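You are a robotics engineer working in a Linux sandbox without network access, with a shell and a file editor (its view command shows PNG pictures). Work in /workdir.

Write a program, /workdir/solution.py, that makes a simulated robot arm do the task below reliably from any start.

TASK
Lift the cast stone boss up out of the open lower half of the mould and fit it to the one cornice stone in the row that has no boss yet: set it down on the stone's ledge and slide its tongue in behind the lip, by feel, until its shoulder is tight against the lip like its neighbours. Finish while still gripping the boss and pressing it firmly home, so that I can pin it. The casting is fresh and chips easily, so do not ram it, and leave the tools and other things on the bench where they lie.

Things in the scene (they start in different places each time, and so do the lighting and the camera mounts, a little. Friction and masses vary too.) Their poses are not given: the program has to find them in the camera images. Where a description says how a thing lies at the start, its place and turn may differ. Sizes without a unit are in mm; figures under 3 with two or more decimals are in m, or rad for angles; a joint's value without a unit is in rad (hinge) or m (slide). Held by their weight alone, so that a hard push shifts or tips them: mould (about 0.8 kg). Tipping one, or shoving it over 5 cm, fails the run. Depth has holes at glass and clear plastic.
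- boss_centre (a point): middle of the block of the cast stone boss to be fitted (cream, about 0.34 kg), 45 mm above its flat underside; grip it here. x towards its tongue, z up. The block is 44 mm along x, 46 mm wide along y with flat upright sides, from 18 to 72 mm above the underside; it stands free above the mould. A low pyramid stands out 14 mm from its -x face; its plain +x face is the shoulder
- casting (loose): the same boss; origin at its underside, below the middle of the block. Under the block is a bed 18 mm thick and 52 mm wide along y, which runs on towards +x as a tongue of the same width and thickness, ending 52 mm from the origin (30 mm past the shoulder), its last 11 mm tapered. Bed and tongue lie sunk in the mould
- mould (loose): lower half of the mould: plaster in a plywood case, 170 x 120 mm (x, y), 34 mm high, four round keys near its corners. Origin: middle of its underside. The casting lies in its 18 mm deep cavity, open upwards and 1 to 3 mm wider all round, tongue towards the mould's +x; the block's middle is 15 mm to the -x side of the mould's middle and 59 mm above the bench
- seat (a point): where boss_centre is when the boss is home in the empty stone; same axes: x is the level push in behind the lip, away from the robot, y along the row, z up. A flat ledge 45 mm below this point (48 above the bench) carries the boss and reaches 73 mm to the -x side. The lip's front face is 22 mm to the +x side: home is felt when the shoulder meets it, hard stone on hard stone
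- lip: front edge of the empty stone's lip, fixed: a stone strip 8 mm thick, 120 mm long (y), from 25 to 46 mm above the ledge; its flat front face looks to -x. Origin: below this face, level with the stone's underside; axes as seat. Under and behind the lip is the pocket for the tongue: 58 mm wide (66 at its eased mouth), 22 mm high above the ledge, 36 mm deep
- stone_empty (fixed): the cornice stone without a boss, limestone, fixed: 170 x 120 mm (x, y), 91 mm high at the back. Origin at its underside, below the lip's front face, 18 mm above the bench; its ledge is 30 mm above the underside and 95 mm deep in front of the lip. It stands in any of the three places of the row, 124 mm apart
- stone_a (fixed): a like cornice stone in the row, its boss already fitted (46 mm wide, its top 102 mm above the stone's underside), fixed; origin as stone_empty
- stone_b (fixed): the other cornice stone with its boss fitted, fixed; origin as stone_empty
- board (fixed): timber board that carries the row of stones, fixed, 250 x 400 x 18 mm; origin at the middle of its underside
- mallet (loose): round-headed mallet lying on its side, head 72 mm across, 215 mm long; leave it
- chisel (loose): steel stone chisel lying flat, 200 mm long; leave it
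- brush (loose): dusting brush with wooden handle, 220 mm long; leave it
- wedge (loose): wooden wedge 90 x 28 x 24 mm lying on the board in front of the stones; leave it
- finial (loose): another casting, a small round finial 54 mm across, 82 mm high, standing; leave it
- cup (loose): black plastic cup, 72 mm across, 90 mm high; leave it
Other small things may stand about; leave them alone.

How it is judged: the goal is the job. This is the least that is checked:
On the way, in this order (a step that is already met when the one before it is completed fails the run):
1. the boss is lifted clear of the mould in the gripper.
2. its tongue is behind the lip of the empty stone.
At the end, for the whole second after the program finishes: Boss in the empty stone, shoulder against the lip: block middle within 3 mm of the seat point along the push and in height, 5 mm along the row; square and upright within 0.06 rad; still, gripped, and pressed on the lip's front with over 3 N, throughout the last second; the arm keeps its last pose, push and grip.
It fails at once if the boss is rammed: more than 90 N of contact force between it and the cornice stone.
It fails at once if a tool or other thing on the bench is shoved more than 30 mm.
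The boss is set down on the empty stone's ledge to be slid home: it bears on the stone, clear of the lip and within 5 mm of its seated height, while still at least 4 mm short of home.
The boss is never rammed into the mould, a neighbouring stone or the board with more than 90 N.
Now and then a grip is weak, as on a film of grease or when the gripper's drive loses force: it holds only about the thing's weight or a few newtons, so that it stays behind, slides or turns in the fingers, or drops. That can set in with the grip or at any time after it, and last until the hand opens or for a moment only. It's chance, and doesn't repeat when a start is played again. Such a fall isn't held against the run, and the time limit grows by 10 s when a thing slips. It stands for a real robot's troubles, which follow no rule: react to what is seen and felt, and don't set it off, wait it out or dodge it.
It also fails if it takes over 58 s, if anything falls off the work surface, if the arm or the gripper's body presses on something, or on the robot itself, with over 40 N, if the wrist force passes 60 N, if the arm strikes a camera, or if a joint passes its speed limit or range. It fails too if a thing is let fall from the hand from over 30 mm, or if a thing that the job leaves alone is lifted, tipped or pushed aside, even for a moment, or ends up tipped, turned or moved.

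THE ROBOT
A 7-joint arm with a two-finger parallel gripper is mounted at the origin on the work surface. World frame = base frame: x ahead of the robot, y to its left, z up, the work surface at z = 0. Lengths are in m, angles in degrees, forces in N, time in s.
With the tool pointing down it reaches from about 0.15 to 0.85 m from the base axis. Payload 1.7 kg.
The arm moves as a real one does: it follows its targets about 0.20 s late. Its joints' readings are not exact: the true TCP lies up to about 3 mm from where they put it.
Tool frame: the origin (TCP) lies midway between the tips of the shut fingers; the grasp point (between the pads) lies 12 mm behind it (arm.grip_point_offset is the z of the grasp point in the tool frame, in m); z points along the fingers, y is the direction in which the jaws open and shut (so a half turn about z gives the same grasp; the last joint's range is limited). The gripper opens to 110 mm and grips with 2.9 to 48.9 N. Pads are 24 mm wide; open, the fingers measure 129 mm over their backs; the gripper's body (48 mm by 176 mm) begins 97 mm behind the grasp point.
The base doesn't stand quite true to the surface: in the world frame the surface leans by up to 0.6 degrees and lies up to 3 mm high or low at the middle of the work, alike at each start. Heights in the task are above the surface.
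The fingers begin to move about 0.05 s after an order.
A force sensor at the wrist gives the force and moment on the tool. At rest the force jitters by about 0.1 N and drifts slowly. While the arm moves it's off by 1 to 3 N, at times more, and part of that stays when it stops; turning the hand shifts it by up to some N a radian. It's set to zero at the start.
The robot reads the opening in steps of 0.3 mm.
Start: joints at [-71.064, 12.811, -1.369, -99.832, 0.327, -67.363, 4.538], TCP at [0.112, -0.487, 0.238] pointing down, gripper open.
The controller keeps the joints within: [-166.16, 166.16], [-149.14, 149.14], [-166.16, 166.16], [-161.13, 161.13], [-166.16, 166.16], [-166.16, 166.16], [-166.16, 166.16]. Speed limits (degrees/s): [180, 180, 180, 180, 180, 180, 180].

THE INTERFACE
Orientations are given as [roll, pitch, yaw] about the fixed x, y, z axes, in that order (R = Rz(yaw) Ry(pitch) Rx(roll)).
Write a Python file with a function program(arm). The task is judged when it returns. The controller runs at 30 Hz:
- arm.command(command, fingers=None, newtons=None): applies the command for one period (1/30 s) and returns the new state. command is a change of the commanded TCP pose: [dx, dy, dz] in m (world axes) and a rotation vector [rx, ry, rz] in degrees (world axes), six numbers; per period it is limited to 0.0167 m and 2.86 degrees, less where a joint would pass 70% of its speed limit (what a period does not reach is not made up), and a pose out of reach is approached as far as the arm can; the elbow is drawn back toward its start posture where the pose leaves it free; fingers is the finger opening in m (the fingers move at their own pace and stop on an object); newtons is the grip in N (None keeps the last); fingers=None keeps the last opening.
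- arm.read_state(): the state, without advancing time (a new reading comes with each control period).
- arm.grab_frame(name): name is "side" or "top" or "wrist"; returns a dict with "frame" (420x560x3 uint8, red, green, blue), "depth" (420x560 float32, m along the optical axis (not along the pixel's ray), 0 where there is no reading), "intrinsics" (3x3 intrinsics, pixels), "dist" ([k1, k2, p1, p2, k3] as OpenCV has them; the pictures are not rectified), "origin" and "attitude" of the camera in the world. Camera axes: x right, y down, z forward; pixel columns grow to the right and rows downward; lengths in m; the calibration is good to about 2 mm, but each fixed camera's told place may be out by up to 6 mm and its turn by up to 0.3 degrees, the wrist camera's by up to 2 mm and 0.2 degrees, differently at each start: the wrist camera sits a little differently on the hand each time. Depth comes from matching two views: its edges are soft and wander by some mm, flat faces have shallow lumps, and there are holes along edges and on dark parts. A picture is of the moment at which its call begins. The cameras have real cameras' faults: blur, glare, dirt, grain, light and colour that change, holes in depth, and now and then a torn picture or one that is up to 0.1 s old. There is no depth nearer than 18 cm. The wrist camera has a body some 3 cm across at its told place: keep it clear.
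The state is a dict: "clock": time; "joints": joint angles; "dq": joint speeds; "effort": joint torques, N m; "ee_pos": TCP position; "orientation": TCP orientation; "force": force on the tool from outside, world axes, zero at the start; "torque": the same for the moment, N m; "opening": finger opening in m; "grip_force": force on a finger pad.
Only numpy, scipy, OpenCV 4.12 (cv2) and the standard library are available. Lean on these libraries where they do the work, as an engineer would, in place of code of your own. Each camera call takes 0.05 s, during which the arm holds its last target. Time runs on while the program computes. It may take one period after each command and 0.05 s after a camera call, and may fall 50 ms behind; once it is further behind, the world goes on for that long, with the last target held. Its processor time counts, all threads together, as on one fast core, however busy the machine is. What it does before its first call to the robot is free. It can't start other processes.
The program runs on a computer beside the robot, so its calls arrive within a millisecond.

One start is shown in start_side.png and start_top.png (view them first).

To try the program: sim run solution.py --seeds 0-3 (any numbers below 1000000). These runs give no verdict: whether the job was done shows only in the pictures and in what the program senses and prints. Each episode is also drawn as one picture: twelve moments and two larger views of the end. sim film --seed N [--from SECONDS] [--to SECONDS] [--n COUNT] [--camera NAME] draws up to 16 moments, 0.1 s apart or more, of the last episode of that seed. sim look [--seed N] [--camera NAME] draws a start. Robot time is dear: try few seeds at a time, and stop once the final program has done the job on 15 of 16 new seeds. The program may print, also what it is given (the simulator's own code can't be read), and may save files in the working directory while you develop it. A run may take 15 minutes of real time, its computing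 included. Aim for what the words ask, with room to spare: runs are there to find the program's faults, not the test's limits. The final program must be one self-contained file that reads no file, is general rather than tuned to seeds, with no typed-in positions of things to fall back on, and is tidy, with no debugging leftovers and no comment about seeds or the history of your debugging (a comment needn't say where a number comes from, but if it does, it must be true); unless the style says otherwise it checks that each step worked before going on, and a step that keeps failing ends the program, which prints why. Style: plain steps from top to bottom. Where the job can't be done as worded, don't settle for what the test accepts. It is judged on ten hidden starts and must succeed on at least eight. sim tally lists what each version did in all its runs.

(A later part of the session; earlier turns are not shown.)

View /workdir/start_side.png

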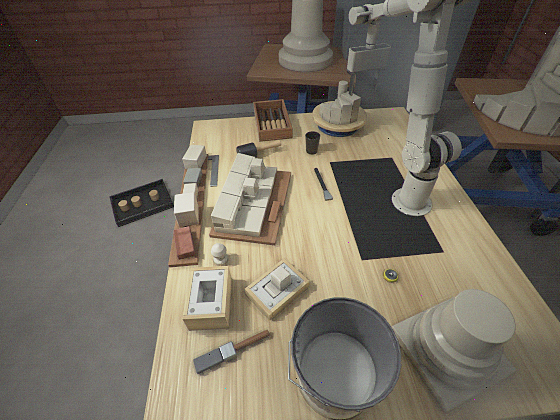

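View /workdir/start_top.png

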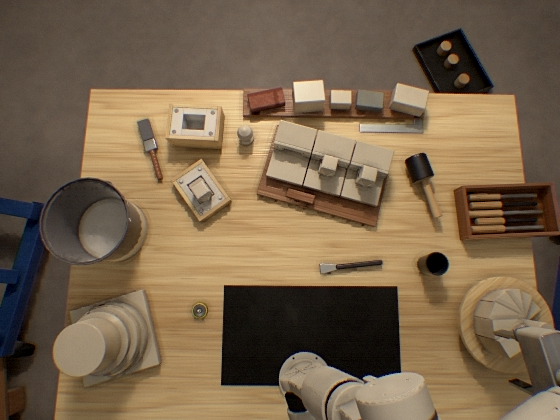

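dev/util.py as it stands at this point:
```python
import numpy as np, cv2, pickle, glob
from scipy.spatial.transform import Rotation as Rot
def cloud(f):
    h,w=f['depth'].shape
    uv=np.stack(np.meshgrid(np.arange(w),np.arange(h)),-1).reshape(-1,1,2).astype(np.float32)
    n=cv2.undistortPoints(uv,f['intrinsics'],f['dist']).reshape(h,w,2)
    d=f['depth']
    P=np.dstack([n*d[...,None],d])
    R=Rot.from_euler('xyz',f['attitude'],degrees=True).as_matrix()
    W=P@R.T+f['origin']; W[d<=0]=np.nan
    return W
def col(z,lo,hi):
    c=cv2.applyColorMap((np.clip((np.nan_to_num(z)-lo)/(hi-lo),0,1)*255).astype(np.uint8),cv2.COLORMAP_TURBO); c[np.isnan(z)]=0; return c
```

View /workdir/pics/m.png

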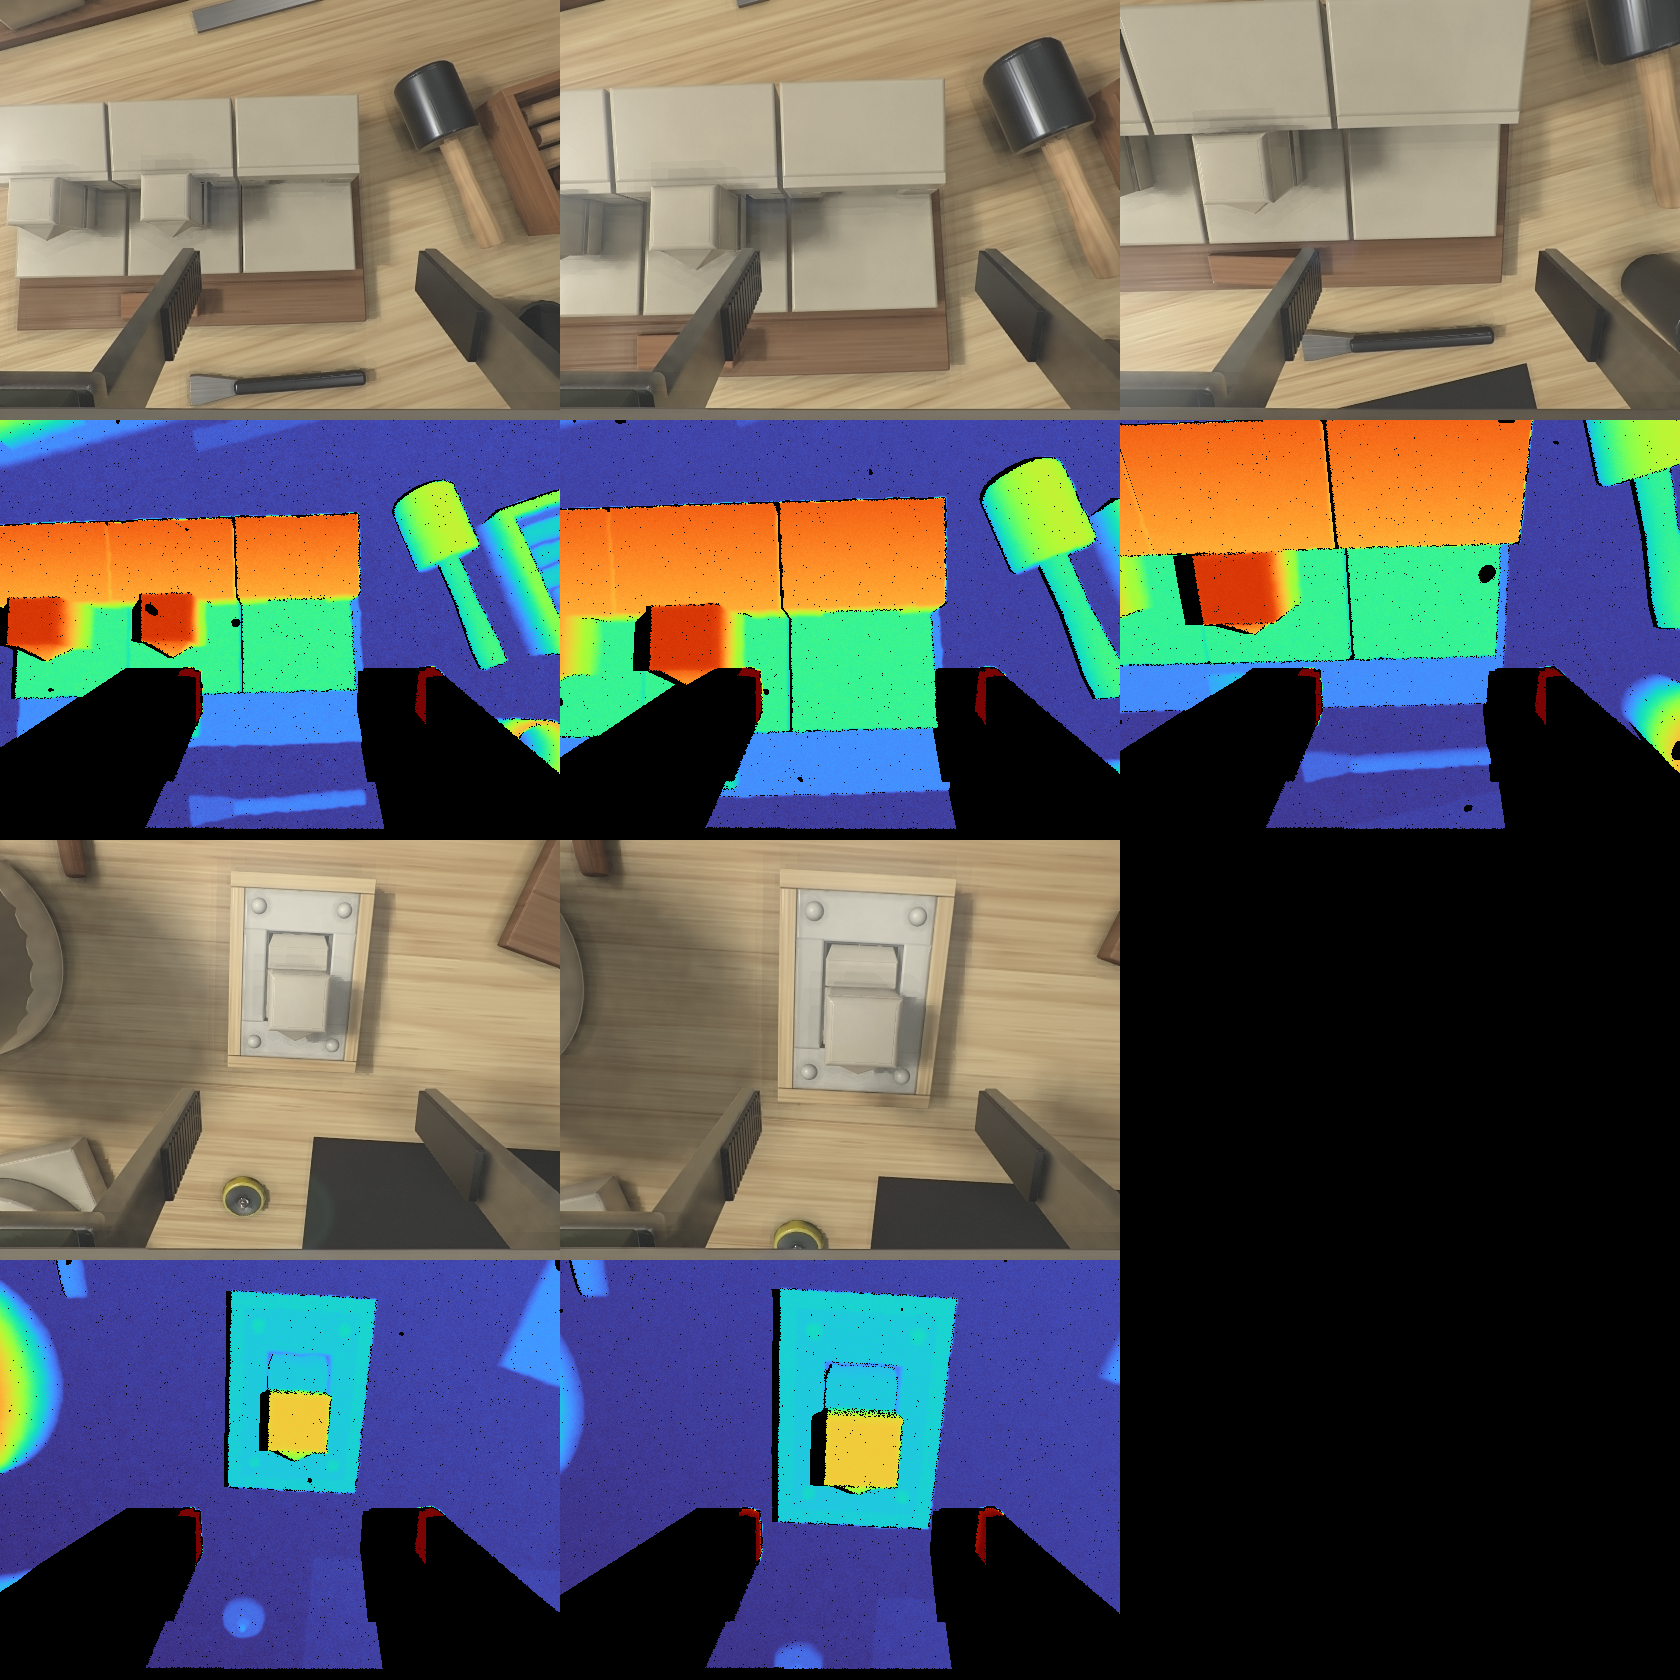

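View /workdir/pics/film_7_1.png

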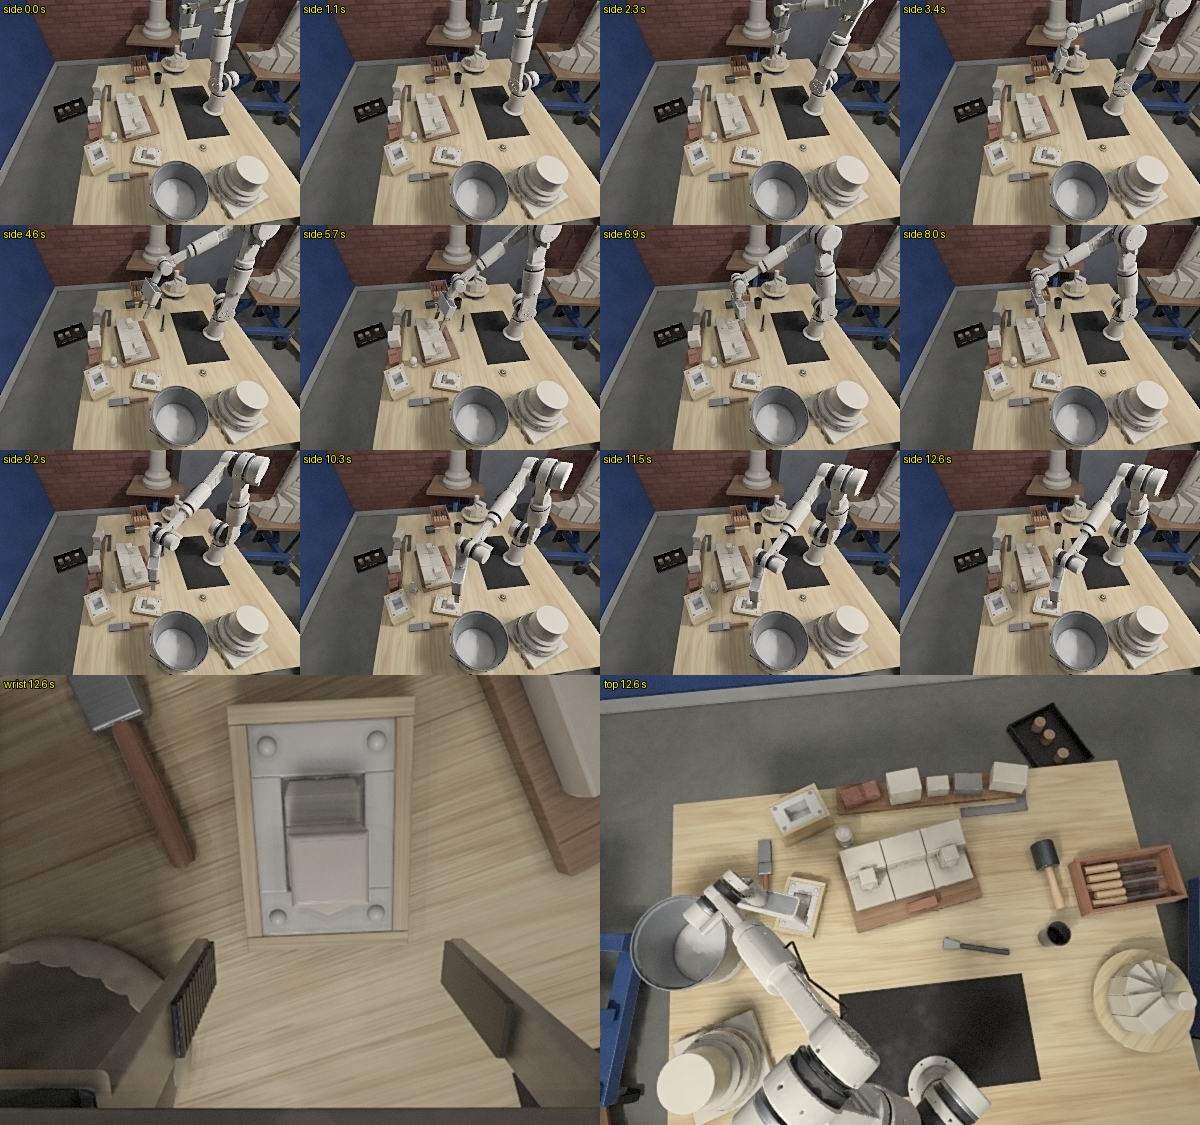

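```bash
cd /workdir; cat > dev/v3.py <<'E'
from util import *
import sys
def plot(a,b,c,ra,rb,sc=3000,lo=0,hi=.13):
    im=np.zeros((int((rb[1]-rb[0])*sc),int((ra[1]-ra[0])*sc),3),np.uint8)
    for v in np.arange(-.3,.3,.01):
        cv2.line(im,(int((v-ra[0])*sc),0),(int((v-ra[0])*sc),9999),(90,90,90) if abs(v)<1e-6 else (40,40,40)); cv2.line(im,(0,int((rb[1]-v)*sc)),(9999,int((rb[1]-v)*sc)),(90,90,90) if abs(v)<1e-6 else (40,40,40))
    o=np.argsort(c);a,b,c=a[o],b[o],c[o]
    i=((a-ra[0])*sc).astype(int); j=((rb[1]-b)*sc).astype(int); m=(i>=0)&(j>=0)&(i<im.shape[1])&(j<im.shape[0])
    im[j[m],i[m]]=col(c[m][:,None],lo,hi)[:,0]; return im
if __name__=='__main__':
    d=pickle.load(open(sorted(glob.glob('data/views*'))[int(sys.argv[1])],'rb'))
    def loc(n,p):
        P=cloud(d[n][1][0]).reshape(-1,3);P=P[np.isfinite(P[:,0])]; return Rot.from_euler('z',-p[2]).apply(P-[p[0],p[1],0])
    ims=[]
    for n in('s1','s2'):
        L=loc(n,d['st']); m=abs(L[:,1])<.02
        ims.append(np.hstack([plot(-L[:,1],L[:,0],L[:,2],(-.19,.19),(-.11,.09)),plot(L[m,0],L[m,2],L[m,2],(-.11,.09),(-.03,.17))]))
    L=loc('m1',d['m']); m=abs(L[:,1])<.01
    ims.append(np.hstack([plot(-L[:,1],L[:,0],L[:,2],(-.19,.19),(-.09,.11)),plot(L[m,0],L[m,2],L[m,2],(-.11,.09),(-.03,.17))]))
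    cv2.imwrite('pics/m.png',np.vstack([i[:599,:1738] for i in ims]))
E
python3 dev/v3.py 1
```

View /workdir/pics/m.png

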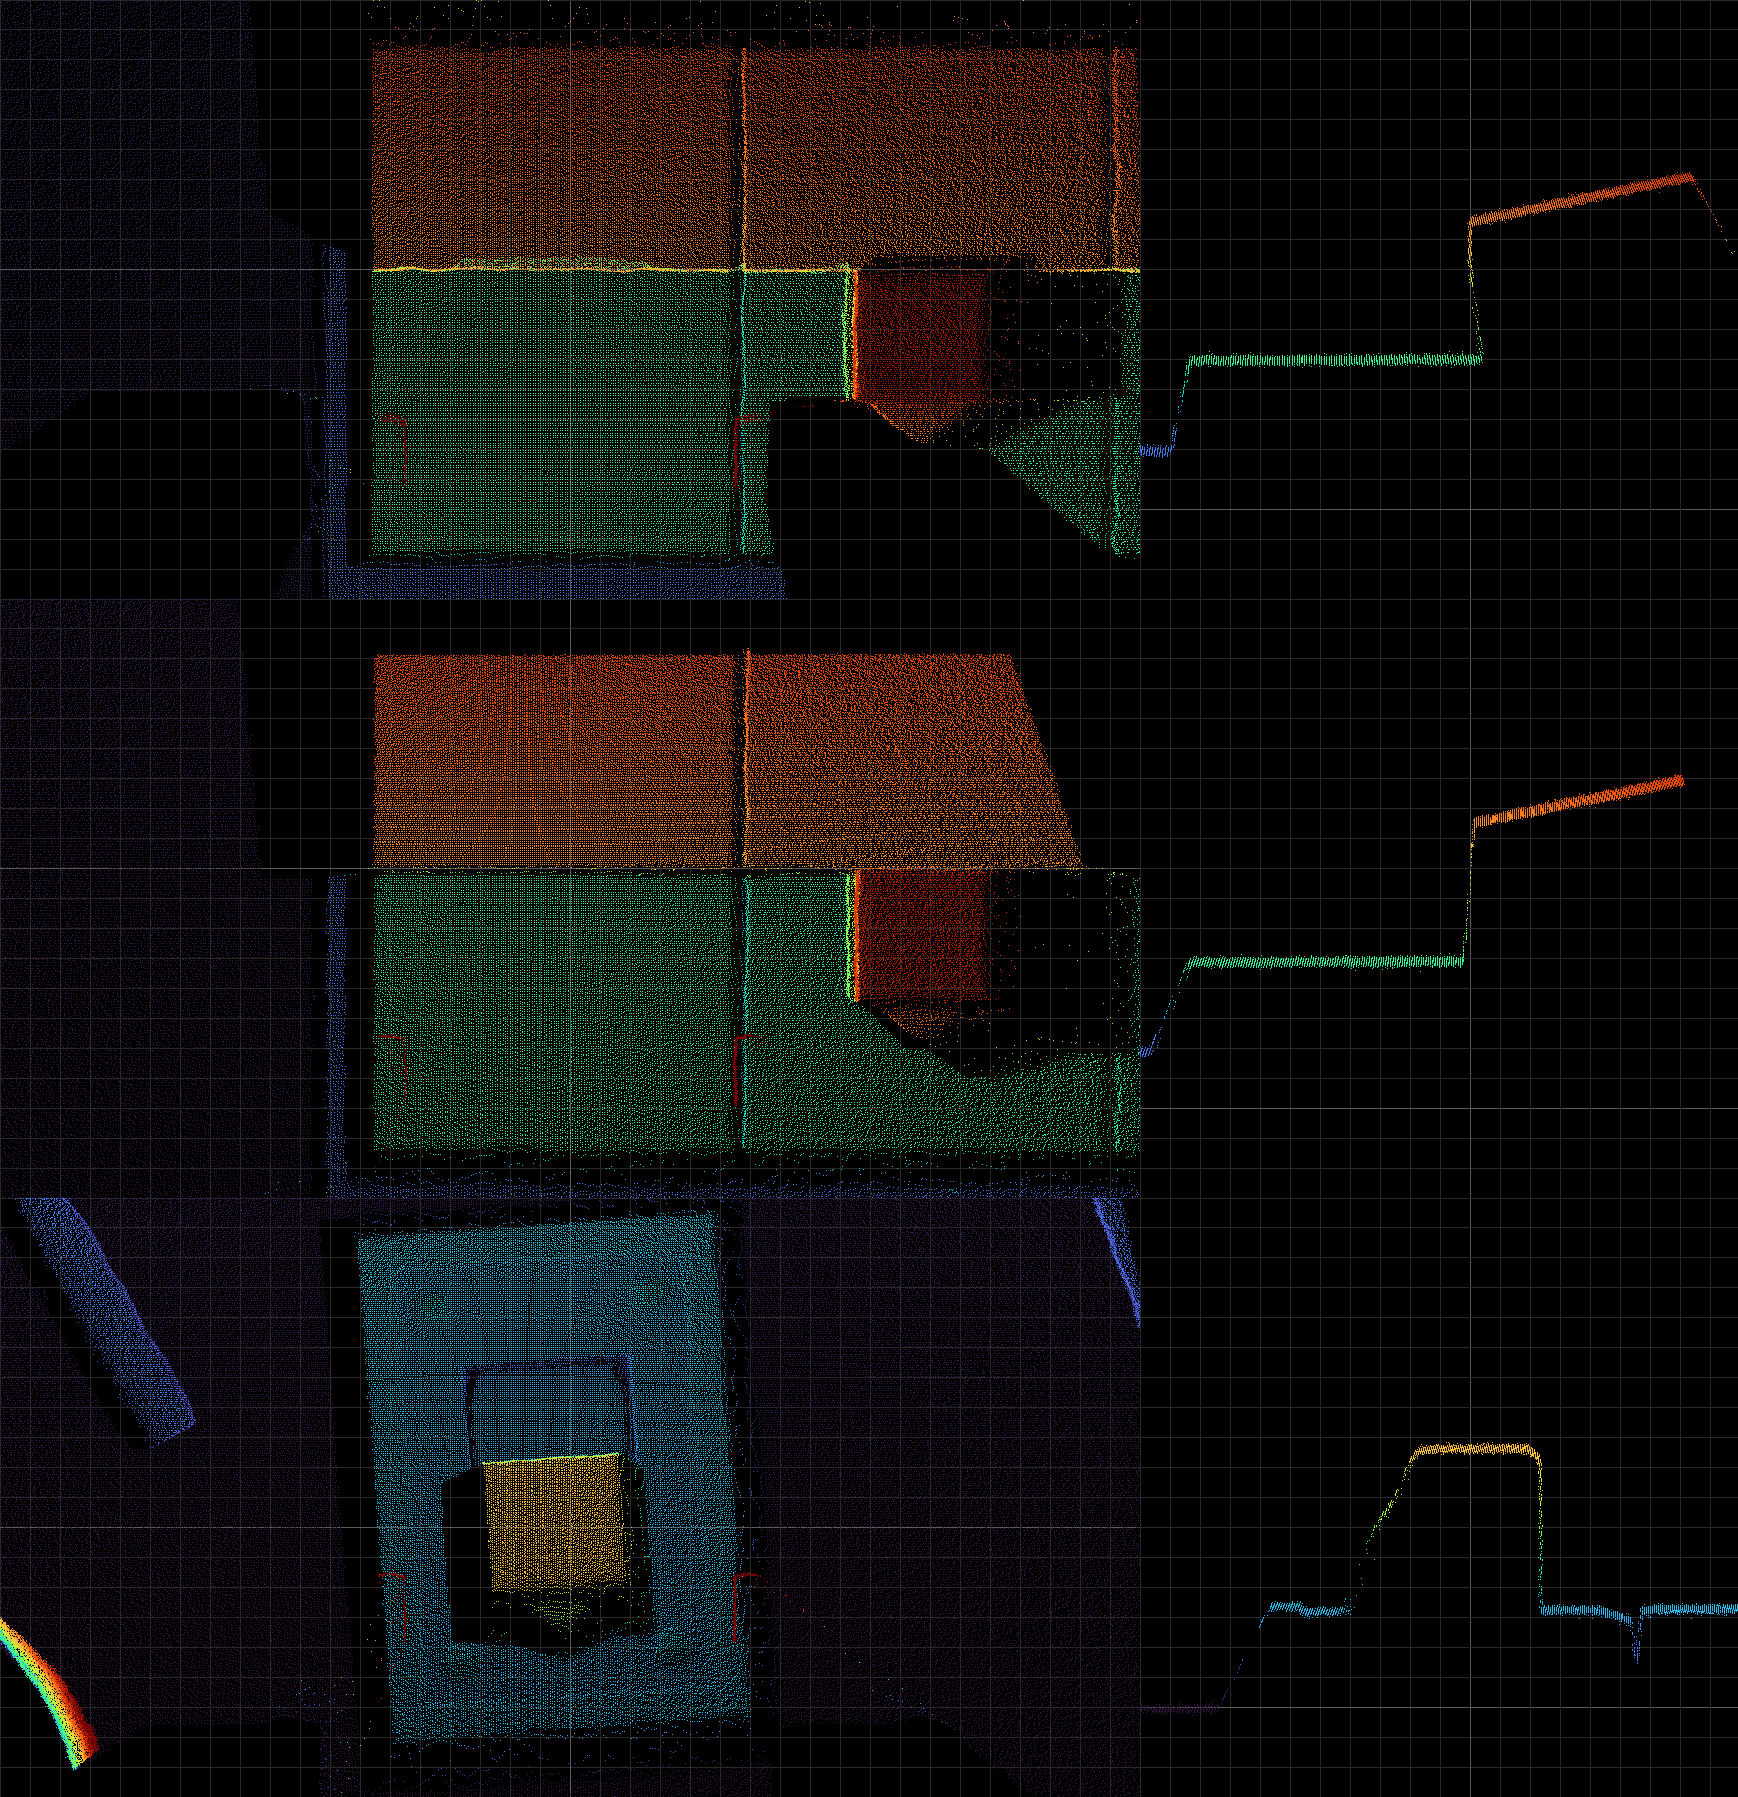

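```bash
cd /workdir; cat > dev/fit.py <<'E'
from util import *
import itertools,time
from scipy.spatial import ConvexHull
from scipy.optimize import least_squares
def pose(xyz=(0,0,0),roll=0,pitch=0,yaw=0):
    T=np.eye(4); T[:3,:3]=Rot.from_euler('xyz',[roll,pitch,yaw]).as_matrix(); T[:3,3]=xyz; return T
def into(T,P): return (P-T[:3,3])@T[:3,:3]
def solid(*sections,shift=(0,0,0)):
    v=np.array([(x,s*w,z) for x,w,z0,z1 in sections for s in(-1,1) for z in(z0,z1)])/1000+shift
    return np.unique(ConvexHull(v).equations.round(6),axis=0)
def boss(shift=(0,0,0)):
    return [solid((-22,23,0,69),(-19,20,0,72),(19,20,0,72),(22,23,0,69),shift=shift),
            solid((-22,26,0,18),(41,26,0,18),(52,22,0,15),shift=shift),
            solid((-36,0,45,45),(-22,20,24,66),(0,20,24,66),shift=shift)]
def dist(model,P): return np.min([(s[:,:3]@P.T+s[:,3:]).max(0) for s in model],axis=0)
def fit(model,P,T,gates=(.015,.005,.003),n=2500):
    for g in gates:
        L=into(T,P); L=L[abs(dist(model,L))<g]; L=L[::len(L)//n+1]
        r=least_squares(lambda q:dist(model,into(pose(q[:3],*q[3:]),L)),np.zeros(6),loss='cauchy',f_scale=g/3,x_scale=[1,1,1,20,20,20],max_nfev=15,ftol=1e-4)
        T=T@pose(r.x[:3],*r.x[3:])
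    return T,r.fun.std(),len(L)
def show(T): return np.r_[T[:3,3]*1000,Rot.from_matrix(T[:3,:3]).as_euler('xyz',degrees=True)].round(2)
def row(k):
    m=[]
    for i in range(3):
        y=(i-k)*.124
        m+=[solid((-95,60,-30,0),(75,60,-30,0),shift=(0,y,0)),solid((0,60,-30,46),(75,60,-30,61),shift=(0,y,0))]
        if i!=k: m+=boss((-.022,y,0))
    return m
if __name__=='__main__':
  np.set_printoptions(suppress=True,linewidth=200)
  for fn in sorted(glob.glob('data/views*')):
    d=pickle.load(open(fn,'rb')); k=np.argmin(d['hs'])
    for n in('s0','s1','s2','m0','m1'):
      for f in d[n][1]:
        P=cloud(f).reshape(-1,3);P=P[np.isfinite(P[:,0])]; t=time.process_time()
        if n[0]=='s':
            T=pose([*d['st'][:2],.048],yaw=d['st'][2]); L=into(T,P); P=P[(L[:,2]>-.01)&(L[:,2]<.08)&(abs(L[:,0])<.1)&(abs(L[:,1])<.17)][::5]
            T,e,c=fit(row(k),P,T,n=5000)
        else:
            T=pose([*d['m'][:2],.014],yaw=d['m'][2]); L=into(T,P); P=P[(L[:,2]>.028)&(abs(L[:,:2])<.06).all(1)]
            T,e,c=fit(boss(),P,T)
        print(n,show(T),round(e*1000,2),c,round(time.process_time()-t,2))
    print()
E
OMP_NUM_THREADS=1 python3 dev/fit.py
```

```text
s0 [ 560.17 -251.74   48.15   -0.03   -0.22  -14.37] 0.81 3655 0.28
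s0 [ 560.2  -251.85   48.14   -0.05   -0.21  -14.39] 0.85 3672 0.28
s1 [ 560.63 -251.31   47.96   -0.04   -0.21  -14.27] 0.74 4046 0.29
s1 [ 560.53 -251.23   47.95   -0.04   -0.22  -14.3 ] 0.74 4051 0.27
s2 [ 560.13 -251.9    47.66   -0.06   -0.2   -14.27] 0.72 3931 0.3
s2 [ 560.44 -251.92   47.7    -0.09   -0.22  -14.14] 0.71 3937 0.29
m0 [437.05 286.87  13.35  -0.34  -0.97   1.07] 0.8 1861 0.08
m0 [436.95 286.74  13.43  -0.38  -1.06   1.07] 0.79 1854 0.08
m1 [436.4  287.44  13.25  -0.06  -0.88   1.24] 0.7 1857 0.09
m1 [436.1  287.42  13.26  -0.21  -0.66   1.59] 0.71 1856 0.09

s0 [604.15  49.86  50.3   -0.02  -0.21  -0.09] 0.82 3733 0.28
s0 [604.03  49.61  50.28  -0.05  -0.25   0.02] 0.84 3739 0.25
s1 [604.4   49.87  50.14  -0.03  -0.25  -0.11] 0.72 4181 0.25
s1 [604.5   49.77  50.12  -0.02  -0.28  -0.14] 0.73 4186 0.24
s2 [604.82  49.3   49.19  -0.    -0.23  -0.29] 0.72 3904 0.23
s2 [604.62  49.32  49.18   0.02  -0.21  -0.19] 0.72 3905 0.26
m0 [463.69 331.25  14.33  -0.21  -0.82 -15.73] 0.75 1875 0.09
m0 [463.71 331.57  14.3   -0.05  -0.65 -16.36] 0.76 1884 0.09
m1 [463.09 331.49  14.21   0.18  -0.61 -16.27] 0.73 1879 0.09
m1 [463.24 331.44  14.25  -0.04  -0.77 -15.68] 0.72 1891 0.09

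s0 [641.31  13.47  49.27  -0.17  -0.22  10.38] 0.84 3575 0.27
s0 [641.27  13.49  49.23  -0.18  -0.19  10.44] 0.81 3572 0.21
s1 [641.48  13.93  49.16  -0.15  -0.22  10.41] 0.73 4412 0.26
s1 [641.44  13.96  49.16  -0.18  -0.21  10.42] 0.74 4406 0.28
s2 [641.56  13.4   48.65  -0.15  -0.19  10.36] 0.72 4444 0.28
s2 [641.48  13.35  48.66  -0.17  -0.18  10.39] 0.73 4454 0.31
m0 [539.02 351.25  14.13   0.11  -0.78 -17.67] 0.78 1885 0.09
m0 [538.96 351.32  14.15  -0.09  -0.67 -17.3 ] 0.8 1886 0.09
m1 [538.52 351.36  14.09   0.13  -0.47 -17.07] 0.7 1884 0.1
m1 [538.65 351.56  14.09   0.25  -0.57 -17.09] 0.71 1897 0.11
```

```bash
cd /workdir; cat > dev/body2.py <<'E'
def pts(f):
    P=cloud(f).reshape(-1,3);return P[np.isfinite(P[:,0])]
def program(arm):
    np.set_printoptions(suppress=True,linewidth=200)
    h=Hand(arm); d={'top':arm.grab_frame('top'),'fr':[]}
    try: run(arm,h,d)
    finally:
        d['log']=np.array(h.log); pickle.dump(d,open('data/nom_%d.pkl'%(time.time()*1000%1e9),'wb'))
def run(arm,h,d):
    c,em,m,er,r,hs=coarse(d['top']); k=np.argmin(hs)
    st=np.r_[at(r,0,.124*(k-1),0)[:2],r[2]]
    def go(T,**k): h.move(T[:3,3],Rot.from_matrix(T[:3,:3]),**k)
    def tool(): return pose(h.s['ee_pos'],*np.radians(h.s['orientation']))
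    def look():
        f=arm.grab_frame('wrist'); d['fr'].append((h.s,f)); return pts(f)
    h.move(h.p+[0,0,.06],h.R)
    h.move(at(st,-.07,0,.19),down(st[2],-.35)); h.wait(.5); P=look()
    T=pose([*st[:2],.048],yaw=st[2]); L=into(T,P); P=P[(L[:,2]>-.01)&(L[:,2]<.08)&(abs(L[:,0])<.1)&(abs(L[:,1])<.17)][::5]
    S,e,c=fit(row(k),P,T,n=5000); print('stone',show(S))
    h.move(at(m,-.02,0,.16),down(m[2])); h.wait(.5); P=look()
    T=pose([*m[:2],.014],yaw=m[2]); L=into(T,P); P=P[(L[:,2]>.028)&(abs(L[:,:2])<.06).all(1)]
    B,e,c=fit(boss(),P,T); print('boss',show(B))
    B=pose(B[:3,3],yaw=np.arctan2(B[1,0],B[0,0]))
    G=pose([0,0,.0335],roll=np.pi)
    h.step(fingers=.08)
    go(B@pose([0,0,.06])@G); go(B@G,v=.1); h.wait(.3); print('pre',h.s['force'],h.s['torque'])
    h.wait(.9,fingers=0.,newtons=40); print('grip',h.s['opening'],h.s['grip_force'],h.s['force'],h.s['torque'])
    def inhand():
        P=into(tool(),look()); T=np.linalg.inv(G); L=into(T,P); P=P[(L[:,2]>0)&(abs(L[:,:2])<[.065,.029]).all(1)]
        H,e,c=fit(boss(),P,T,gates=(.008,.004,.003)); print('inhand',round(h.s['clock'],1),show(G@H),c,h.s['opening'],h.s['grip_force'],h.s['force'].round(1),h.s['torque'].round(2)); return H
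    go(pose([0,0,.05])@B@G,v=.08); h.wait(.3); inhand()
    go(S@pose([-.21,0,.016])@G,v=.2); h.wait(.3); H=inhand()
    G2=np.linalg.inv(H)
    go(S@pose([-.062,0,.016])@G2,v=.15); go(S@pose([-.062,0,.006])@G2,v=.05);h.wait(.4); inhand()
    f0=h.s['force'].copy(); R=S[:3,:3]
    F=lambda:(h.s['force']-f0)@R
    pos=lambda:into(S,(tool()@H)[:3,3])
    for i in range(90):
        h.step(h.p-R[:,2]*.0002)
        if F()[2]>4: break
    print('touch',pos()*1000,F()); h.wait(.5); print('touch',pos()*1000,F())
    for i in range(300):
        f=F(); v=.0005 if pos()[0]<-.03 else .00015
        h.step(h.p+R@[v,np.clip(f[1]*.00001,-.0002,.0002),np.clip((f[2]-4)*.00001,-.0002,.0002)])
        if f[0]>12: break
    print('home',pos()*1000,F()); h.wait(2); print('home',pos()*1000,F()); inhand()
E
(cat dev/util.py; sed -e '/^from util/d' -e '/__main__/,$d' dev/coarse.py;sed -e '/^from util/d' -e '/__main__/,$d' dev/fit.py; cat dev/mv.py dev/body2.py) > dev/t2.py; sim run dev/t2.py --seeds 0-3
```

```text
seed 0: ran (30.16 s, 0.47 s of it while the program computed)
  peaks (forces smoothed over 0.04 s; joint_speed as a share of its limit): {'wrist_N': 53.61, 'joint_speed': 0.15}
  printed:
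    stone [656.67 -57.03  49.5    0.07  -0.3  -16.24]
    boss [379.94 198.5   13.64  -0.19  -0.52  15.03]
    pre [-2.71735    -1.39584931 -0.16107216] [-0.06206173  0.08953488  0.01530936]
    grip 0.045932999999999995 39.9943345785141 [-5.80817901 -0.06623386  3.92513726] [ 0.18359634  0.75083869 -0.0550219 ]
    inhand 10.7 [ 0.15 -0.8  -0.43  0.24  0.42  0.2 ] 2201 0.045932999999999995 39.988258481025696 [-2.3 -1.7 -3.7] [-0.07  0.09  0.01]
    inhand 12.6 [ 0.1  -0.79 -0.44 -0.02  0.4   0.11] 2179 0.045932999999999995 39.98850703239441 [-2.1 -0.3 -3.8] [-0.02  0.1   0.01]
    inhand 14.9 [ 0.16 -1.12 -0.58  0.1   0.31  0.31] 2258 0.045932999999999995 39.988499879837036 [-1.8 -0.8 -4.2] [-0.03  0.11  0.01]
    touch [-61.72713234  -0.30106973  -0.05672108] [-1.10815506 -0.10780327  4.20535969]
    touch [-61.52868933  -0.32013574  -0.24615302] [-4.76809531  0.35218483 15.73483875]
    home [-21.85224328  -0.40231581   0.09701371] [-52.93443365  -0.98917587   8.44371935]
    home [-21.49863594  -0.40470765   0.08036195] [-53.62008496  -0.47137517   9.89245548]
    inhand 28.8 [  8.64   2.73 -16.48  -0.11  -0.54 -35.43] 52 0.045932999999999995 39.997347593307495 [-53.5  13.7   5.4] [ 2.85 10.11 -0.15]
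seed 1: ran (31.88 s, 0.6 s of it while the program computed)
  peaks (forces smoothed over 0.04 s; joint_speed as a share of its limit): {'wrist_N': 49.48, 'joint_speed': 0.34}
  printed:
    stone [641.64  13.85  49.18  -0.14  -0.25  10.41]
    boss [538.89 351.28  14.09   0.15  -0.74 -17.44]
    pre [0.10139825 1.65024553 0.08577816] [ 0.01334081 -0.01767337  0.02789574]
    grip 0.045932999999999995 39.96474623680115 [ 0.07719463  0.92430135 -1.12756037] [-0.19598117  0.15920208  0.00977694]
    inhand 11.1 [-0.64  0.82 -0.13  0.02  0.18  0.56] 2289 0.045932999999999995 39.96608376502991 [ 0.5  1.7 -2.6] [-0.   -0.01  0.03]
    inhand 14.4 [-0.67  1.52 -0.05  0.08  0.25  0.34] 2292 0.045932999999999995 39.96591567993164 [ 0.2  2.2 -2.9] [0.01 0.01 0.04]
    inhand 16.6 [-0.59  1.22 -0.1   0.05  0.2   0.27] 2321 0.045932999999999995 39.96585667133331 [ 0.4  2.2 -2.7] [0.   0.02 0.04]
    touch [-61.92268724  -0.36854388  -0.08406111] [-0.37301504  0.28007593  4.19595368]
    touch [-61.768616    -0.36419729  -0.15615244] [-2.51427506  1.01628944 10.84967996]
    home [-20.72492678  -0.44644652  -0.13147217] [-48.11604529   1.18203918   8.08316104]
    home [-20.37398037  -0.45200081  -0.1234114 ] [-48.80521493   1.31648145   8.85109505]
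    inhand 30.5 [  6.53   9.8    1.07   5.63   4.71 -33.31] 61 0.045932999999999995 39.966723918914795 [-47.8  -5.3   6. ] [-1.4   9.54  0.26]
seed 2: ran (32.29 s, 0.47 s of it while the program computed)
  peaks (forces smoothed over 0.04 s; joint_speed as a share of its limit): {'wrist_N': 51.11, 'joint_speed': 0.17}
  printed:
    stone [ 560.55 -251.51   48.01   -0.03   -0.22  -14.38]
    boss [436.3  287.14  13.34  -0.27  -0.57   1.67]
    pre [ 0.08801204  0.2512309  -0.31024433] [ 0.00011423  0.01227337 -0.00883416]
    grip 0.045932999999999995 39.9976909160614 [-0.95781926  0.63637649  2.0468548 ] [-0.08380862  0.22486135 -0.02978465]
    inhand 10.7 [-0.66 -0.73 -0.49 -0.23  0.34 -0.03] 2290 0.045932999999999995 39.99362647533417 [ 0.3  0.9 -3. ] [-0.02  0.01 -0.01]
    inhand 14.8 [-0.58 -0.65 -0.5  -0.16  0.21  0.14] 2283 0.045932999999999995 39.99363720417023 [-0.1  0.6 -2.7] [-0.01  0.01  0.  ]
    inhand 17.1 [-0.62 -0.71 -0.51  0.    0.35  0.21] 2306 0.045932999999999995 39.99360144138336 [ 0.2  0.3 -2.8] [0.01 0.02 0.  ]
    touch [-61.81512364  -0.30959324  -0.15865994] [-0.73623726  0.622222    4.26033849]
    touch [-61.57583165  -0.31006611  -0.3226713 ] [-3.88322393  2.27784886 16.17897535]
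    home [-22.13105693  -0.18903334   0.87685955] [-49.79705443   1.57466156   8.53040787]
    home [-22.02217619  -0.18669197   0.93050479] [-50.70809769   1.43938679   9.86372621]
    inhand 30.9 [  8.73   3.73  -9.19   1.61   1.23 -38.91] 55 0.045932999999999995 40.01697778701782 [-48.6  14.3   6.8] [2.72 9.65 0.5 ]
seed 3: ran (30.92 s, 0.5 s of it while the program computed)
  peaks (forces smoothed over 0.04 s; joint_speed as a share of its limit): {'wrist_N': 51.47, 'joint_speed': 0.26}
  printed:
    stone [604.53  49.81  50.11   0.    -0.26  -0.12]
    boss [463.52 331.57  14.27  -0.23  -0.74 -15.84]
    pre [-0.37523113  0.10329916 -0.57553593] [ 0.00442166  0.01188124 -0.00679504]
    grip 0.045932999999999995 40.00063240528107 [-2.24410827 -0.4544567   1.66675993] [-0.24395792  0.3505356  -0.03933578]
    inhand 10.8 [-1.01 -0.12 -0.41  0.02  0.31 -0.5 ] 2282 0.045932999999999995 39.99978482723236 [-0.2 -0.1 -4.2] [-0.01  0.02  0.  ]
    inhand 13.3 [-0.93  0.04 -0.43  0.17  0.21 -0.16] 2280 0.045932999999999995 39.99958634376526 [-0.7 -0.3 -3.8] [-0.01  0.01  0.  ]
    inhand 15.6 [-1.03 -0.18 -0.45  0.23  0.23 -0.4 ] 2312 0.045932999999999995 39.99957740306854 [-0.5  0.  -3.8] [-0.    0.02  0.01]
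    touch [-61.8339926   -0.34538921  -0.67517112] [-0.59252131  0.39687594  4.70291757]
    touch [-61.67039789  -0.31294597  -0.79268071] [-2.90442458  0.68840564 12.92073739]
    home [-21.3169875   -0.5828819   -0.21037727] [-49.82677412  -0.05410882   7.99688296]
    home [-20.99696664  -0.59141441  -0.19108509] [-49.82786247   0.33024928   8.26801186]
    inhand 29.6 [  7.46   4.59  -0.02   0.32   2.3  -34.62] 68 0.045932999999999995 39.996246099472046 [-50.3   0.5   4.3] [ 0.19  9.86 -0.19]
seed 0 drawn, picture: /workdir/pics/film_11_0.png
seed 1 drawn, picture: /workdir/pics/film_11_1.png
seed 2 drawn, picture: /workdir/pics/film_11_2.png
seed 3 drawn, picture: /workdir/pics/film_11_3.png
4 run
```

```bash
cd /workdir; cat > dev/v4.py <<'E'
from util import *
np.set_printoptions(suppress=True,linewidth=200,precision=2)
d=pickle.load(open(sorted(glob.glob('data/nom*'))[3],'rb'));L=d['log']
for r in L[(L[:,0]>15.6)&(L[:,0]<27)][::4]: print(np.r_[r[0],r[1:7]*1000,r[7:13]])
fr=[f for s,f in d['fr']][2:]
cv2.imwrite('pics/m.png',np.vstack([np.hstack([f['frame'][...,::-1] for f in fr[1:]]),np.hstack([col(np.where(f['depth']>0,f['depth'],np.nan),.17,.3) for f in fr[1:]])]))
E
python3 dev/v4.py
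```

View /workdir/pics/m.png

```text
[ 15.61 596.84 -38.84  85.31 596.91 -39.18  87.17  -2.07  -0.91  -4.05  -0.03   0.11   0.01]
[ 15.74 596.84 -38.84  84.51 596.99 -39.15  86.65  -1.49  -0.59  -3.88  -0.02   0.09   0.01]
[ 15.88 596.85 -38.84  83.71 597.08 -39.19  86.1   -2.    -0.53  -3.85  -0.     0.09   0.02]
[ 16.01 596.85 -38.84  82.91 597.02 -39.17  85.08  -2.28  -0.25  -3.65  -0.01   0.1    0.02]
[ 16.14 596.86 -38.84  82.11 596.91 -39.17  83.98  -1.91  -0.38  -4.02  -0.02   0.1    0.02]
[ 16.27 596.86 -38.84  81.31 596.91 -39.16  83.06  -2.21  -0.65  -2.34  -0.     0.08   0.02]
[ 16.41 596.86 -38.84  81.11 597.04 -39.21  82.99  -4.12  -0.15   3.84   0.21   0.65   0.03]
[ 16.54 596.86 -38.84  81.11 597.16 -39.24  82.93  -5.25   0.22   8.78   0.36   1.03   0.03]
[ 16.68 596.86 -38.84  81.11 597.2  -39.28  82.88  -6.35   0.63  11.96   0.47   1.38   0.03]
[ 16.81 596.86 -38.84  81.11 597.17 -39.26  82.87  -6.39   0.83  11.48   0.46   1.32   0.04]
[ 16.94 598.78 -39.39  81.6  597.23 -39.28  82.85  -7.08   0.71  12.58   0.52   1.52   0.03]
[ 17.07 600.7  -39.94  82.1  597.42 -39.33  82.89  -5.38   0.6    7.14   0.41   1.1    0.03]
[ 17.21 602.63 -40.48  82.36 599.17 -39.86  82.97  -4.58   0.21   4.05   0.31   0.88   0.04]
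[ 17.34 604.55 -41.03  82.54 601.27 -40.49  82.97  -4.35  -0.21   3.14   0.26   0.79   0.02]
[ 17.48 606.46 -41.6   82.68 603.51 -41.09  83.    -4.14   0.21   2.58   0.24   0.76   0.01]
[ 17.61 608.39 -42.15  82.79 605.56 -41.65  83.03  -4.31   0.63   1.92   0.23   0.69   0.02]
[ 17.74 610.31 -42.7   82.87 607.55 -42.23  83.04  -4.5   -0.01   1.49   0.2    0.6    0.03]
[ 17.88 612.23 -43.24  82.94 609.51 -42.79  83.07  -3.33   0.21  -0.02   0.16   0.5    0.03]
[ 18.01 614.16 -43.78  82.96 611.43 -43.34  83.09  -3.2   -0.11  -0.53   0.11   0.38   0.02]
[ 18.14 616.09 -44.32  82.94 613.35 -43.9   83.13  -3.21  -0.47  -1.42   0.09   0.31   0.02]
[ 18.27 618.01 -44.89  82.87 615.26 -44.45  83.14  -2.71  -0.6   -2.5    0.06   0.24   0.02]
[ 18.41 619.93 -45.45  82.8  617.17 -45.02  83.16  -2.59  -0.7   -2.45   0.03   0.22   0.02]
[ 18.54 621.85 -46.    82.71 619.12 -45.54  83.17  -2.58  -0.44  -2.44   0.03   0.18   0.02]
[ 18.68 623.77 -46.55  82.62 621.06 -46.09  83.2   -2.29  -0.27  -3.04   0.03   0.19   0.01]
[ 18.81 625.69 -47.1   82.53 623.   -46.65  83.19  -2.22   0.26  -2.48   0.05   0.23   0.01]
[ 18.94 627.62 -47.64  82.44 624.93 -47.19  83.2   -2.22  -0.57  -2.1    0.05   0.25   0.02]
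[ 19.07 629.54 -48.21  82.37 626.87 -47.74  83.18  -3.    -0.87  -1.89   0.08   0.3    0.02]
[ 19.21 630.79 -48.57  82.34 628.8  -48.27  83.18  -3.35  -0.05  -0.58   0.13   0.38   0.02]
[ 19.34 631.37 -48.73  82.34 630.3  -48.71  83.2   -3.6   -0.23  -0.44   0.15   0.49   0.03]
[ 19.48 631.94 -48.89  82.35 631.08 -48.95  83.19  -3.76  -0.19   0.37   0.18   0.52   0.03]
[ 19.61 632.52 -49.05  82.4  631.71 -49.11  83.18  -3.39   0.41   1.06   0.18   0.56   0.03]
[ 19.74 633.11 -49.19  82.47 632.32 -49.29  83.18  -4.04   0.     1.94   0.22   0.6    0.02]
[ 19.88 633.68 -49.35  82.56 632.9  -49.45  83.17  -4.24  -0.18   1.73   0.21   0.63   0.03]
[ 20.01 634.26 -49.51  82.65 633.48 -49.62  83.18  -3.98   0.18   1.67   0.2    0.6    0.03]
[ 20.14 634.84 -49.67  82.73 634.07 -49.75  83.2   -3.82  -0.18   1.7    0.19   0.6    0.03]
[ 20.27 635.42 -49.82  82.81 634.62 -49.94  83.2   -3.56  -0.34   0.99   0.18   0.57   0.03]
[ 20.41 636.   -49.98  82.87 634.87 -50.    83.17  -4.92   0.49   1.69   0.24   0.76   0.02]
[ 20.54 636.58 -50.14  82.96 634.91 -49.97  83.18  -6.48   0.59   2.6    0.36   1.11   0.03]
[ 20.68 637.15 -50.3   83.08 634.93 -50.    83.15  -7.94   1.13   2.84   0.45   1.46   0.02]
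[ 20.81 637.73 -50.46  83.21 634.96 -50.01  83.11  -9.5    1.47   3.47   0.54   1.7    0.02]
[ 20.94 638.31 -50.63  83.38 634.96 -50.02  83.06 -10.5    1.51   3.84   0.58   1.93   0.04]
[ 21.07 638.88 -50.8   83.55 634.95 -50.03  83.02 -11.32   2.07   3.98   0.66   2.16   0.04]
[ 21.21 639.46 -50.96  83.74 634.99 -50.02  83.03 -12.75   2.29   4.43   0.72   2.37   0.03]
[ 21.34 640.03 -51.13  83.93 635.   -49.98  83.02 -13.86   2.65   4.78   0.79   2.6    0.04]
[ 21.48 640.61 -51.29  84.15 634.99 -50.01  83.01 -15.18   3.24   5.06   0.85   2.78   0.05]
[ 21.61 641.19 -51.45  84.37 634.98 -50.    83.03 -16.54   3.56   4.78   0.91   2.97   0.04]
[ 21.74 641.76 -51.61  84.57 634.95 -50.    83.01 -17.86   3.67   5.12   0.98   3.15   0.04]
[ 21.88 642.34 -51.78  84.8  634.95 -50.04  83.02 -19.1    3.86   5.08   1.06   3.32   0.05]
[ 22.01 642.91 -51.95  85.04 634.95 -50.02  83.05 -20.36   4.52   5.66   1.13   3.49   0.08]
[ 22.14 643.48 -52.13  85.28 634.95 -50.03  83.09 -21.44   4.73   5.7    1.19   3.67   0.05]
[ 22.27 644.06 -52.31  85.52 634.92 -50.01  83.05 -23.09   4.9    5.5    1.28   3.84   0.05]
[ 22.41 644.63 -52.48  85.76 634.94 -50.03  83.11 -23.96   5.34   5.62   1.36   4.02   0.06]
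[ 22.54 645.2  -52.66  86.   634.89 -50.04  83.09 -25.25   5.4    5.7    1.42   4.23   0.06]
[ 22.68 645.77 -52.85  86.25 634.87 -50.    83.11 -26.6    5.39   5.71   1.49   4.39   0.04]
[ 22.81 646.34 -53.04  86.51 634.91 -50.    83.16 -27.69   6.32   5.68   1.5    4.61  -0.02]
[ 22.94 646.91 -53.21  86.76 634.92 -50.01  83.16 -28.55   6.7    6.02   1.59   4.81   0.08]
[ 23.07 647.48 -53.39  87.01 634.93 -50.04  83.19 -29.29   6.5    6.33   1.62   4.94   0.06]
[ 23.21 648.05 -53.57  87.26 634.93 -50.04  83.2  -30.59   7.07   5.83   1.62   5.22  -0.04]
[ 23.34 648.62 -53.76  87.5  634.98 -50.07  83.21 -31.3    7.26   5.66   1.67   5.39   0.01]
[ 23.48 649.19 -53.93  87.75 635.02 -50.1   83.24 -32.53   7.33   5.25   1.67   5.5    0.04]
[ 23.61 649.76 -54.12  88.   635.06 -50.11  83.25 -32.22   7.63   4.83   1.69   5.67  -0.02]
[ 23.74 650.33 -54.31  88.24 635.09 -50.12  83.29 -34.25   7.93   5.19   1.79   6.03   0.04]
[ 23.88 650.9  -54.5   88.48 635.11 -50.1   83.28 -35.57   8.36   6.25   1.83   6.12  -0.1 ]
[ 24.01 651.47 -54.69  88.73 635.14 -50.1   83.29 -36.5    8.54   5.51   1.87   6.36  -0.09]
[ 24.14 652.04 -54.87  88.95 635.21 -50.16  83.31 -36.91   8.92   5.27   1.93   6.58  -0.12]
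[ 24.27 652.61 -55.06  89.17 635.25 -50.18  83.33 -37.59   9.06   5.26   1.97   6.75  -0.1 ]
[ 24.41 653.18 -55.25  89.4  635.32 -50.24  83.32 -38.73   9.53   5.25   2.01   6.95  -0.14]
[ 24.54 653.74 -55.44  89.64 635.37 -50.21  83.32 -39.49   9.63   5.24   2.04   7.12  -0.03]
[ 24.68 654.31 -55.62  89.87 635.46 -50.25  83.32 -40.33  10.24   5.59   2.14   7.34  -0.13]
[ 24.81 654.89 -55.8   90.1  635.53 -50.29  83.33 -41.69  10.37   4.95   2.16   7.47  -0.04]
[ 24.94 655.46 -55.98  90.33 635.6  -50.3   83.31 -42.16  10.73   4.41   2.19   7.68  -0.14]
[ 25.07 656.03 -56.16  90.55 635.69 -50.32  83.35 -42.91  10.55   4.68   2.24   7.82  -0.05]
[ 25.21 656.6  -56.35  90.76 635.76 -50.36  83.35 -43.8   11.17   4.62   2.27   8.    -0.15]
[ 25.34 657.17 -56.53  90.98 635.87 -50.39  83.34 -44.78  11.29   4.38   2.34   8.18  -0.06]
[ 25.48 657.74 -56.71  91.17 635.96 -50.44  83.34 -45.15  11.75   4.18   2.39   8.32  -0.16]
[ 25.61 658.31 -56.89  91.37 636.09 -50.44  83.35 -46.36  11.54   4.24   2.36   8.4   -0.07]
[ 25.74 658.88 -57.07  91.55 636.31 -50.53  83.35 -46.96  11.92   4.74   2.42   8.76  -0.1 ]
[ 25.88 659.45 -57.26  91.77 636.41 -50.53  83.34 -48.08  12.16   3.55   2.5    8.9   -0.05]
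[ 26.01 660.02 -57.45  91.96 636.51 -50.59  83.35 -48.83  12.13   4.19   2.54   9.02  -0.16]
[ 26.14 660.59 -57.63  92.16 636.62 -50.63  83.32 -48.99  12.26   4.19   2.6    9.12  -0.09]
[ 26.27 661.16 -57.82  92.35 636.76 -50.66  83.34 -50.19  12.17   4.14   2.67   9.3   -0.04]
[ 26.41 661.72 -58.03  92.53 636.95 -50.74  83.35 -50.69  12.31   3.9    2.67   9.46  -0.04]
[ 26.54 662.29 -58.24  92.7  637.1  -50.77  83.36 -51.26  12.75   4.21   2.71   9.59  -0.02]
[ 26.68 662.85 -58.43  92.89 637.19 -50.81  83.35 -52.04  13.22   3.71   2.77   9.68  -0.12]
[ 26.81 663.42 -58.63  93.04 637.39 -50.86  83.38 -52.97  13.01   3.94   2.84   9.9   -0.08]
[ 26.94 663.42 -58.63  93.04 637.57 -50.94  83.38 -53.51  13.89   3.9    2.86  10.02  -0.21]
```

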